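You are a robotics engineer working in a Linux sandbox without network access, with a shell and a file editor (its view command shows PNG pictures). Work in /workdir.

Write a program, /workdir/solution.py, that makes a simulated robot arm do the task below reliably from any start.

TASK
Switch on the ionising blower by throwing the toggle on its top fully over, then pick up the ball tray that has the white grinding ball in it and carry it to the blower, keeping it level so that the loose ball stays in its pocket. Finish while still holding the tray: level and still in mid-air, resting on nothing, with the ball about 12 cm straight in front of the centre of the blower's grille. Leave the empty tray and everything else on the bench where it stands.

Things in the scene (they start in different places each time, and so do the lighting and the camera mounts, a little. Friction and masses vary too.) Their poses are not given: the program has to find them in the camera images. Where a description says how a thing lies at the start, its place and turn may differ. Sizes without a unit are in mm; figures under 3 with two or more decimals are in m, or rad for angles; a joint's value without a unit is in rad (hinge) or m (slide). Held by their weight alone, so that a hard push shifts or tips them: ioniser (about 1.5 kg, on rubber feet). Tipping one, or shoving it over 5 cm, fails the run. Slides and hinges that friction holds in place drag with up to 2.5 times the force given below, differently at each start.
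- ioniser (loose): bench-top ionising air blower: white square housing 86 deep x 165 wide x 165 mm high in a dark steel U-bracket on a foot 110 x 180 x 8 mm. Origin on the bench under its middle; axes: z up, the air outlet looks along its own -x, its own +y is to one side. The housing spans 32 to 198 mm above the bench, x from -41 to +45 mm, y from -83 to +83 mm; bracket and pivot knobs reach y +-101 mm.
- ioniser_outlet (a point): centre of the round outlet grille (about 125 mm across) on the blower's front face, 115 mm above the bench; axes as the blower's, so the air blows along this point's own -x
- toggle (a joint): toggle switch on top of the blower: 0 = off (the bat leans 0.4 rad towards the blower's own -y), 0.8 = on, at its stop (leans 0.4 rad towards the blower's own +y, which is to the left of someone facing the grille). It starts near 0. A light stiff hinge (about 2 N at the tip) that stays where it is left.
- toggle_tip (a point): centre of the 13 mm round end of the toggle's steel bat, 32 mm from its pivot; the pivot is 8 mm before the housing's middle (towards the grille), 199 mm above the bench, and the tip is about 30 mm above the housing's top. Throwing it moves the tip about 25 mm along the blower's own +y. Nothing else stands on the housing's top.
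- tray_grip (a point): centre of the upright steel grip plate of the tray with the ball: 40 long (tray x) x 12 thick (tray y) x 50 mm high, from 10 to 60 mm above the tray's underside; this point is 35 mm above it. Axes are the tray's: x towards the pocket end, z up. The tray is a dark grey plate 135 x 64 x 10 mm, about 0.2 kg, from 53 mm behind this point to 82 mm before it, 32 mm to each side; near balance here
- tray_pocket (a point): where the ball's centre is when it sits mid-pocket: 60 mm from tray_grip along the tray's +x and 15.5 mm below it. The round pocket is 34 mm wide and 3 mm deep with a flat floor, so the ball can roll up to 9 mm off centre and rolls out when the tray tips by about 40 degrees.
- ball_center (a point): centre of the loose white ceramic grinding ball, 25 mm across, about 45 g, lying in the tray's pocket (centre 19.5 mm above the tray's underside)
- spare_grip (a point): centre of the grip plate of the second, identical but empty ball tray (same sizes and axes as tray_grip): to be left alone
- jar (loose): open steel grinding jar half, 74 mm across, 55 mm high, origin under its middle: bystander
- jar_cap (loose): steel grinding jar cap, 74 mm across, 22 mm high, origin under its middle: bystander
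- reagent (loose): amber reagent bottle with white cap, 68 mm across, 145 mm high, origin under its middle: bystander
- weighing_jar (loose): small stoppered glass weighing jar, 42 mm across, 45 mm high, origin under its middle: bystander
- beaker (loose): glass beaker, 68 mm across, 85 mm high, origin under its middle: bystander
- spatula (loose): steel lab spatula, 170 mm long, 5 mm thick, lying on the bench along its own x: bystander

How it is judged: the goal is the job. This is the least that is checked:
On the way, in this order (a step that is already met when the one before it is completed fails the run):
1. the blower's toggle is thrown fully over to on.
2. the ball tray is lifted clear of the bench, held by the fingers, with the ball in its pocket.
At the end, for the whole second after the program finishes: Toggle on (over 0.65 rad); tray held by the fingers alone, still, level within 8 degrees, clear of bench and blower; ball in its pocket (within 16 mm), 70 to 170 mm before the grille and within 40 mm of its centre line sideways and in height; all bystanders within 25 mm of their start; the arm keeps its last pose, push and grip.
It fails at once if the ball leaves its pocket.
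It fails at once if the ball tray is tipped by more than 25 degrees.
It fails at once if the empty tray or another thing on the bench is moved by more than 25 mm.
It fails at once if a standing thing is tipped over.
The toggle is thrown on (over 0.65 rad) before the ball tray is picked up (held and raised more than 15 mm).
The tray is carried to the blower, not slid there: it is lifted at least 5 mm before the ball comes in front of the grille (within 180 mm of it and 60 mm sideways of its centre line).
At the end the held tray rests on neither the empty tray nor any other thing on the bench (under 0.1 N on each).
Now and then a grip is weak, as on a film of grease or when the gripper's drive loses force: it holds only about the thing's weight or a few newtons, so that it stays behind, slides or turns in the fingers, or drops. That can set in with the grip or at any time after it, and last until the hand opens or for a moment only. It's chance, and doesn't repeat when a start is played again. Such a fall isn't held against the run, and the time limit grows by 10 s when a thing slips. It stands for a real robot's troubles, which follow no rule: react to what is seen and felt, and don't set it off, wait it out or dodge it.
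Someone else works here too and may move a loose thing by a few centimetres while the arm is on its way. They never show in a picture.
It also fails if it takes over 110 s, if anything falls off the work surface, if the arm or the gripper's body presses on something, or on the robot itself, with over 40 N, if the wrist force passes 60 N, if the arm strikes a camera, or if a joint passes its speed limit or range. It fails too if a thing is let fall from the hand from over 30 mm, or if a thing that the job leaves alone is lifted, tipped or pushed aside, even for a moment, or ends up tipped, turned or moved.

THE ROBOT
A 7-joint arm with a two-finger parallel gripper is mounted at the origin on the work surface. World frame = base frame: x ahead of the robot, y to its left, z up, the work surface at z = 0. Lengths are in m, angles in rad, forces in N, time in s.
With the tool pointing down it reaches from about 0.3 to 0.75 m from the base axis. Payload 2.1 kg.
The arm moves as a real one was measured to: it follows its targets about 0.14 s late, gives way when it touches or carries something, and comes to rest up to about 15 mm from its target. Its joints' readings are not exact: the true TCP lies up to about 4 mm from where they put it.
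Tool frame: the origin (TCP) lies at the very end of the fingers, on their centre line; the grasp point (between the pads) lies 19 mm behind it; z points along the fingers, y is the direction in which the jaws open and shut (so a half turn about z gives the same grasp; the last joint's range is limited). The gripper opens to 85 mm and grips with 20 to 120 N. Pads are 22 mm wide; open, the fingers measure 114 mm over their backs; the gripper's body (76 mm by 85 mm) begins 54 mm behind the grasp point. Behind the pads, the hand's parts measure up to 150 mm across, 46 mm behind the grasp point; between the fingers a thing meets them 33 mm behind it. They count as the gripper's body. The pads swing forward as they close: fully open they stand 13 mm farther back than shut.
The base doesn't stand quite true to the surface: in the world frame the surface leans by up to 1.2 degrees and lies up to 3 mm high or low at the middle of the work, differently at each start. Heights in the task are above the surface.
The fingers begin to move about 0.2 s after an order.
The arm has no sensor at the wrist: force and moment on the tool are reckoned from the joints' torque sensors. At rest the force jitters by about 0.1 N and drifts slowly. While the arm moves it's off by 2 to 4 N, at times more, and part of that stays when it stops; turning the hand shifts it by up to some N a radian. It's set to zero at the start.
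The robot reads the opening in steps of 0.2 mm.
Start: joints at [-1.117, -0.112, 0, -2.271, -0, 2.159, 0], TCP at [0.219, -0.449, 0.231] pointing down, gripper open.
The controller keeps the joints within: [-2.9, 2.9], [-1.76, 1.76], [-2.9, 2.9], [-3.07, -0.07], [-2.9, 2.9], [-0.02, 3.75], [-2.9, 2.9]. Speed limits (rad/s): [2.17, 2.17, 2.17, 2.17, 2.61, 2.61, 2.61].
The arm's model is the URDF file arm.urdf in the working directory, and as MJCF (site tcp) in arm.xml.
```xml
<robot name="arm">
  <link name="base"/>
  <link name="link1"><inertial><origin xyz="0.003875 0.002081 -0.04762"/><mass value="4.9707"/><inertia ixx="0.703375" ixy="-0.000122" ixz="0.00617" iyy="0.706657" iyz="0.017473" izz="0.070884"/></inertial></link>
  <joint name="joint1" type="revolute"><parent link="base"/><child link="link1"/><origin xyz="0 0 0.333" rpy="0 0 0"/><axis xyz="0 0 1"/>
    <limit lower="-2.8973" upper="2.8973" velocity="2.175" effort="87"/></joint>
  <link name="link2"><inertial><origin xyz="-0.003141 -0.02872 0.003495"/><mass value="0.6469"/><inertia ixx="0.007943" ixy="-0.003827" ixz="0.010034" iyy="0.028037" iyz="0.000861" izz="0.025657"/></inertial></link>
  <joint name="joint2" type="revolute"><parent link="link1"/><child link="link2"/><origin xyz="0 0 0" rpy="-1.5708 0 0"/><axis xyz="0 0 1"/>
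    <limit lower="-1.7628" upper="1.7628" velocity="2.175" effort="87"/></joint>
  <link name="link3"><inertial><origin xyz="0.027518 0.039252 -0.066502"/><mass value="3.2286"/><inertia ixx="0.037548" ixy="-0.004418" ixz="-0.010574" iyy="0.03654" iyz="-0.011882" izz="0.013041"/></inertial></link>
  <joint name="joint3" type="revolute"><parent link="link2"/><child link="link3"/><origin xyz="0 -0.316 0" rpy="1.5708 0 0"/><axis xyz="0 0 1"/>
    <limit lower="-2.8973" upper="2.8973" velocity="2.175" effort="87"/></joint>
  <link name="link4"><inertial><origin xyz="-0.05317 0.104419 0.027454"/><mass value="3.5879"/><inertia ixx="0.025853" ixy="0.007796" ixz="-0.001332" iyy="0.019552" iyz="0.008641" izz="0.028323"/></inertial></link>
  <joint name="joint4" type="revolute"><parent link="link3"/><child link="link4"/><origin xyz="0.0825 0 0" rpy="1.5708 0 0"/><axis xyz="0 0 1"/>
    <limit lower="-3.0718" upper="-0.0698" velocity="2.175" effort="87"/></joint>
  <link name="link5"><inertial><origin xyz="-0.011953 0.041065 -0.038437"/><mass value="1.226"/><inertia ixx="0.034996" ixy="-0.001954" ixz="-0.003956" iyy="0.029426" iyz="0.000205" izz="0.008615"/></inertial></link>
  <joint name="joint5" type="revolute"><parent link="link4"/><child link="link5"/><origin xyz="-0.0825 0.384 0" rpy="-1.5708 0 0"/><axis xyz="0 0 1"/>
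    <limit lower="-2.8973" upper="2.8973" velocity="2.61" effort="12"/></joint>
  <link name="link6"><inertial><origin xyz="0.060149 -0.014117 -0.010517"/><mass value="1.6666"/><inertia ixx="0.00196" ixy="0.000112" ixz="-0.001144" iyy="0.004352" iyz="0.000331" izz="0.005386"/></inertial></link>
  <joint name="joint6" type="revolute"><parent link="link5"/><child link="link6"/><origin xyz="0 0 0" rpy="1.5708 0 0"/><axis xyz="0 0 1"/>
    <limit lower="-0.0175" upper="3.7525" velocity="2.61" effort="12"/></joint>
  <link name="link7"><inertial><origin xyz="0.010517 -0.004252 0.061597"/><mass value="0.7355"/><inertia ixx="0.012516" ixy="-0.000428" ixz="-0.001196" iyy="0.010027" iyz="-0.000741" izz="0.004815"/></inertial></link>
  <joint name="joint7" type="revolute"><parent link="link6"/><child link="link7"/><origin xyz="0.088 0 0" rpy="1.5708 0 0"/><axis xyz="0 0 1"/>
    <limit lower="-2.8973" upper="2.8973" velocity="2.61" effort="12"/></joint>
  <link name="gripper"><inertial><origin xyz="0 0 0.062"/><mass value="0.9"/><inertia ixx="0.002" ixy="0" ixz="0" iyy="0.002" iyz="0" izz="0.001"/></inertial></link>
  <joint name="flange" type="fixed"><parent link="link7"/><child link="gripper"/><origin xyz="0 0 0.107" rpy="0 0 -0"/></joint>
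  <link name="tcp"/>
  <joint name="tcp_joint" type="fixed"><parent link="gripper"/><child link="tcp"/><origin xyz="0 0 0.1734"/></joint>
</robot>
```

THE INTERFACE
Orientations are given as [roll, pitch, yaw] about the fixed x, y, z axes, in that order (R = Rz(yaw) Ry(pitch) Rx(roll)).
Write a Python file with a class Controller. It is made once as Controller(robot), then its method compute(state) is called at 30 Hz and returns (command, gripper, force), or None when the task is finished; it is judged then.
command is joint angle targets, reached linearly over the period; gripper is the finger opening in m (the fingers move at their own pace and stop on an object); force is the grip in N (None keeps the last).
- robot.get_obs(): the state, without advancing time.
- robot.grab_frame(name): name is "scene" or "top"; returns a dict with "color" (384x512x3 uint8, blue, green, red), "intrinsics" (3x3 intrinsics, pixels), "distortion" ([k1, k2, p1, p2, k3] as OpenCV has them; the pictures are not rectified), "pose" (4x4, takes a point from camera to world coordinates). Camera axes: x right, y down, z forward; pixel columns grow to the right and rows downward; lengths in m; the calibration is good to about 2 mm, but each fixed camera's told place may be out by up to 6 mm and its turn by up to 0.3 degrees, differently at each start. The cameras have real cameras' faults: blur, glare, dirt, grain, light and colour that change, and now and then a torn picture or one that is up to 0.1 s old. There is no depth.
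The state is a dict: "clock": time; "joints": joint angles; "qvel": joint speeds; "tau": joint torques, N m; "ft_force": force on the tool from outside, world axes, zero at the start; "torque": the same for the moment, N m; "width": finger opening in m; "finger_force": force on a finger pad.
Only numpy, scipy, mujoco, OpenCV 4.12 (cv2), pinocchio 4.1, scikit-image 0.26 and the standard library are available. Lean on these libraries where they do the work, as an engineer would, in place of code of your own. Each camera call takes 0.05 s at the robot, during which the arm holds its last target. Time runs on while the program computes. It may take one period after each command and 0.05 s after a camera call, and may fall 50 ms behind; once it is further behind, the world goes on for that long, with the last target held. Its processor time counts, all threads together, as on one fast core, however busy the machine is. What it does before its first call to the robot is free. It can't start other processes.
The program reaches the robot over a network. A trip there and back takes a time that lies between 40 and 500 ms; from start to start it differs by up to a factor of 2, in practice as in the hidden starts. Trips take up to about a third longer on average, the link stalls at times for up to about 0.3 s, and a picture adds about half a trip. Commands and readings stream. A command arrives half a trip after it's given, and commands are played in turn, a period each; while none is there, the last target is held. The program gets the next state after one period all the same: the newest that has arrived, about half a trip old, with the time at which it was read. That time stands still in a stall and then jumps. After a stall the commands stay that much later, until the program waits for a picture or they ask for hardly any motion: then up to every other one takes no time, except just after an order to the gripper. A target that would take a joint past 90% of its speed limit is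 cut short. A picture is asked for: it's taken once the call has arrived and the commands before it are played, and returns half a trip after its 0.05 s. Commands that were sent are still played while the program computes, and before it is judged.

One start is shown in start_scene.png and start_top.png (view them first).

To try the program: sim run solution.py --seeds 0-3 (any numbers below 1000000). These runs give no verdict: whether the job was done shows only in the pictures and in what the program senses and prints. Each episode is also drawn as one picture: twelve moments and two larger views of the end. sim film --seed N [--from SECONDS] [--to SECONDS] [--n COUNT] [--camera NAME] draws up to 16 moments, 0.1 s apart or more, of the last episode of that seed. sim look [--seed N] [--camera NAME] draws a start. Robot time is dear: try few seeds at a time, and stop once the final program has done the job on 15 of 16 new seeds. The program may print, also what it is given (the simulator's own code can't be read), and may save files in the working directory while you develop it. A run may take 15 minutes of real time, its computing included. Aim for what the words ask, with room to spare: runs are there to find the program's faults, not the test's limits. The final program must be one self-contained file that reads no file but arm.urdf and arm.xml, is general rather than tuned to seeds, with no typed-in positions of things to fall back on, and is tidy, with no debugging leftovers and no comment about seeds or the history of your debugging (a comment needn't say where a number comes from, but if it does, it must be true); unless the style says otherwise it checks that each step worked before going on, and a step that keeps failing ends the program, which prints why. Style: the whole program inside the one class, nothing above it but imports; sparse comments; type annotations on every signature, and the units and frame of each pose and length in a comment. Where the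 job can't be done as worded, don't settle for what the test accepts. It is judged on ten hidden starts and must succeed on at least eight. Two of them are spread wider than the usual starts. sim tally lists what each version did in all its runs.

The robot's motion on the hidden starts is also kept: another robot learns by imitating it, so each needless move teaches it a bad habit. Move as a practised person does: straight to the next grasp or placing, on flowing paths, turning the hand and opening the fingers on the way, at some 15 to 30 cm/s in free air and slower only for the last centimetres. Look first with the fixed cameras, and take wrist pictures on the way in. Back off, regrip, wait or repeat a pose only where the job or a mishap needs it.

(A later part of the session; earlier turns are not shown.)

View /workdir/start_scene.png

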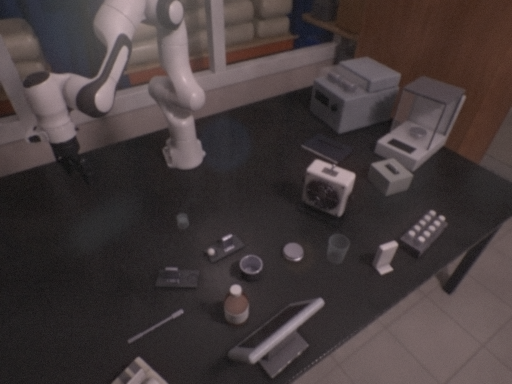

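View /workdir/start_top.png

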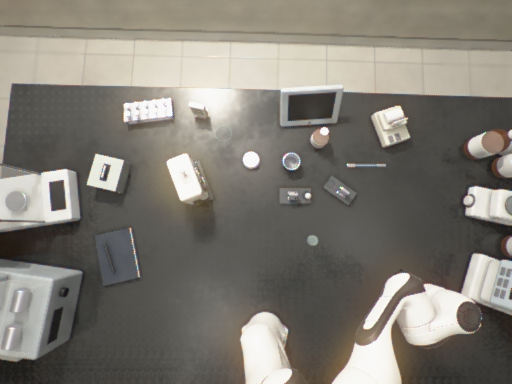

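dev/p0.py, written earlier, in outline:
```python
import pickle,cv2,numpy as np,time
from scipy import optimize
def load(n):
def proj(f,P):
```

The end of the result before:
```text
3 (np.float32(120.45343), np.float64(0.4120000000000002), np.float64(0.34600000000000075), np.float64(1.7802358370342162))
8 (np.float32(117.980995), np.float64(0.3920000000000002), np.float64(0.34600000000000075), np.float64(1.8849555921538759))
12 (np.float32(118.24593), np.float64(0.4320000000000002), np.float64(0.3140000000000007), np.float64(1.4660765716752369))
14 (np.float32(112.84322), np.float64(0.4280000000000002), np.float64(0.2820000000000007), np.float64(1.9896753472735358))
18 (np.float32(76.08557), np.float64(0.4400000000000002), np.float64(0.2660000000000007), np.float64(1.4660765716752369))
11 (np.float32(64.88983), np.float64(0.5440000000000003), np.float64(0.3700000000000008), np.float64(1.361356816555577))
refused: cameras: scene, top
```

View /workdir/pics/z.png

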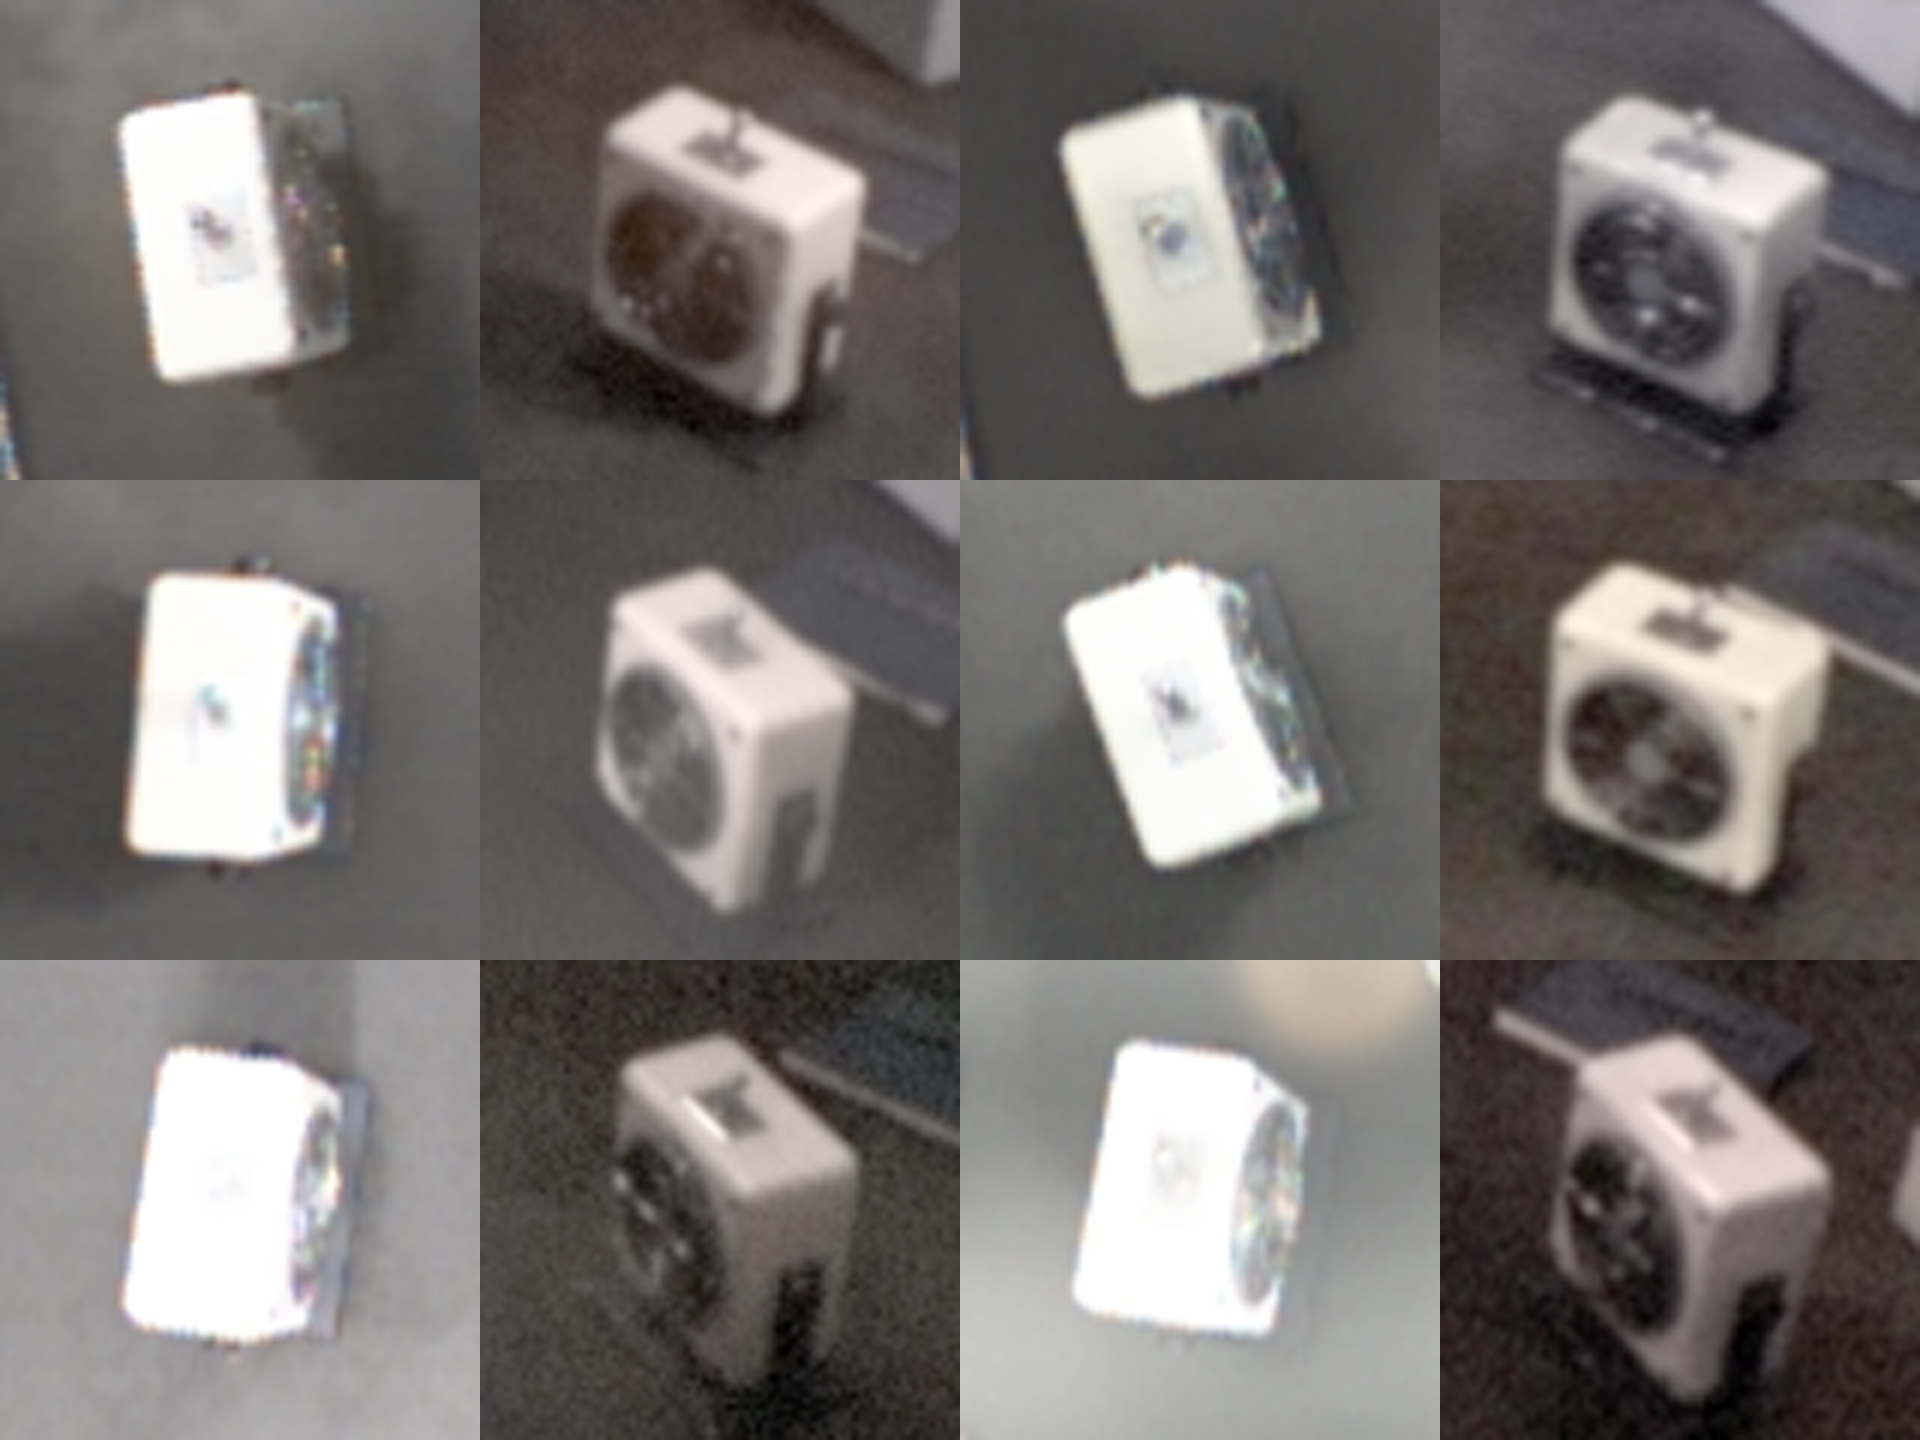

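```bash
cd /workdir; cat > dev/p1.py <<'E'
import sys; sys.path.insert(0,'dev')
from p0 import *
from scipy import ndimage as ni
rows=[];res={}
for n in range(30):
    F=load(n); f=F['top'][0]
    g=cv2.cvtColor(f['color'],6).astype(np.float32)
    o,X,Y=ortho(f,0.015,0.003,(0.25,0.72),(-0.5,0.2),im=g)
    ring=[(np.cos(a),np.sin(a)) for a in np.arange(12)*np.pi/6]
    s=cv2.GaussianBlur(o,(0,0),1.2)
    sh=lambda r:np.array([ni.shift(s,(r*a,r*b),order=1,mode='nearest') for a,b in ring])
    b=sh(2).min(0)-sh(6).max(0)
    pk=(b==ni.maximum_filter(b,9)); idx=np.argsort(-b[pk])[:3]
    print(n,np.round(b[pk][idx]),X[pk][idx][0],Y[pk][idx][0])
    c0=np.array([X[pk][idx][0],Y[pk][idx][0],0.02])
    row=[]
    for nm in ('top','scene'):
        f=F[nm][0]; c=proj(f,c0)
        im=f['color'].astype(np.float32)
        im=cv2.getRectSubPix(im,(70,70),tuple(map(float,c))); im=np.clip((im-np.percentile(im,.5))/(np.percentile(im,99.7)-np.percentile(im,.5)),0,1)
        row.append(cv2.resize((255*im**0.7).astype(np.uint8),None,fx=4.5,fy=4.5,interpolation=cv2.INTER_CUBIC))
    rows.append(np.hstack(row))
for k in (0,15): cv2.imwrite(f'pics/z{k}.png',np.vstack([np.hstack(rows[k+i:k+i+3]) for i in range(0,15,3)]))
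E
python dev/p1.py
```

View /workdir/pics/z0.png

```text
0 [87. 10.  9.] 0.41800000000000015 -0.2749999999999998
1 [88. 12.  8.] 0.5860000000000003 -0.2599999999999998
2 [104.  11.   3.] 0.5500000000000003 -0.2659999999999998
3 [93.  5.  5.] 0.4870000000000002 -0.3859999999999999
4 [83. 17.  5.] 0.4750000000000002 -0.2629999999999998
5 [86. 18.  6.] 0.4990000000000002 -0.055999999999999606
6 [97. 10.  8.] 0.5200000000000002 -0.12799999999999967
7 [96. 18.  4.] 0.6100000000000003 -0.23599999999999977
8 [98. 19.  8.] 0.4930000000000002 -0.07999999999999963
9 [52.  4.  3.] 0.5560000000000003 -0.13099999999999967
10 [107.  13.   7.] 0.5410000000000003 -0.1729999999999997
11 [12.  6.  6.] 0.4570000000000002 -0.11299999999999966
12 [80. 18.  2.] 0.5470000000000003 -0.23599999999999977
13 [98.  8.  3.] 0.5590000000000003 -0.24799999999999978
14 [79. 10.  9.] 0.6550000000000004 0.04300000000000048
15 [68. 12. 11.] 0.6040000000000003 -0.11299999999999966
16 [77. 13. 11.] 0.4510000000000002 -0.24499999999999977
17 [93. 12.  4.] 0.5110000000000002 0.01600000000000046
18 [62.  8.  4.] 0.4930000000000002 -0.14299999999999968
19 [90. 18.  3.] 0.5500000000000003 -0.07999999999999963
20 [60. 14.  4.] 0.4660000000000002 -0.2539999999999998
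21 [102.   9.   5.] 0.5710000000000003 -0.11299999999999966
22 [88.  9.  3.] 0.4900000000000002 -0.010999999999999566
23 [92.  6.  2.] 0.4630000000000002 -0.3859999999999999
24 [104.  19.   6.] 0.4630000000000002 -0.3769999999999999
25 [16. 12.  7.] 0.42400000000000015 -0.12499999999999967
26 [99. 24. 13.] 0.4570000000000002 0.04300000000000048
27 [101.  14.   1.] 0.39400000000000013 -0.3679999999999999
28 [94.  4.  3.] 0.40900000000000014 -0.2959999999999998
29 [95.  2.  1.] 0.43300000000000016 -0.35299999999999987
```

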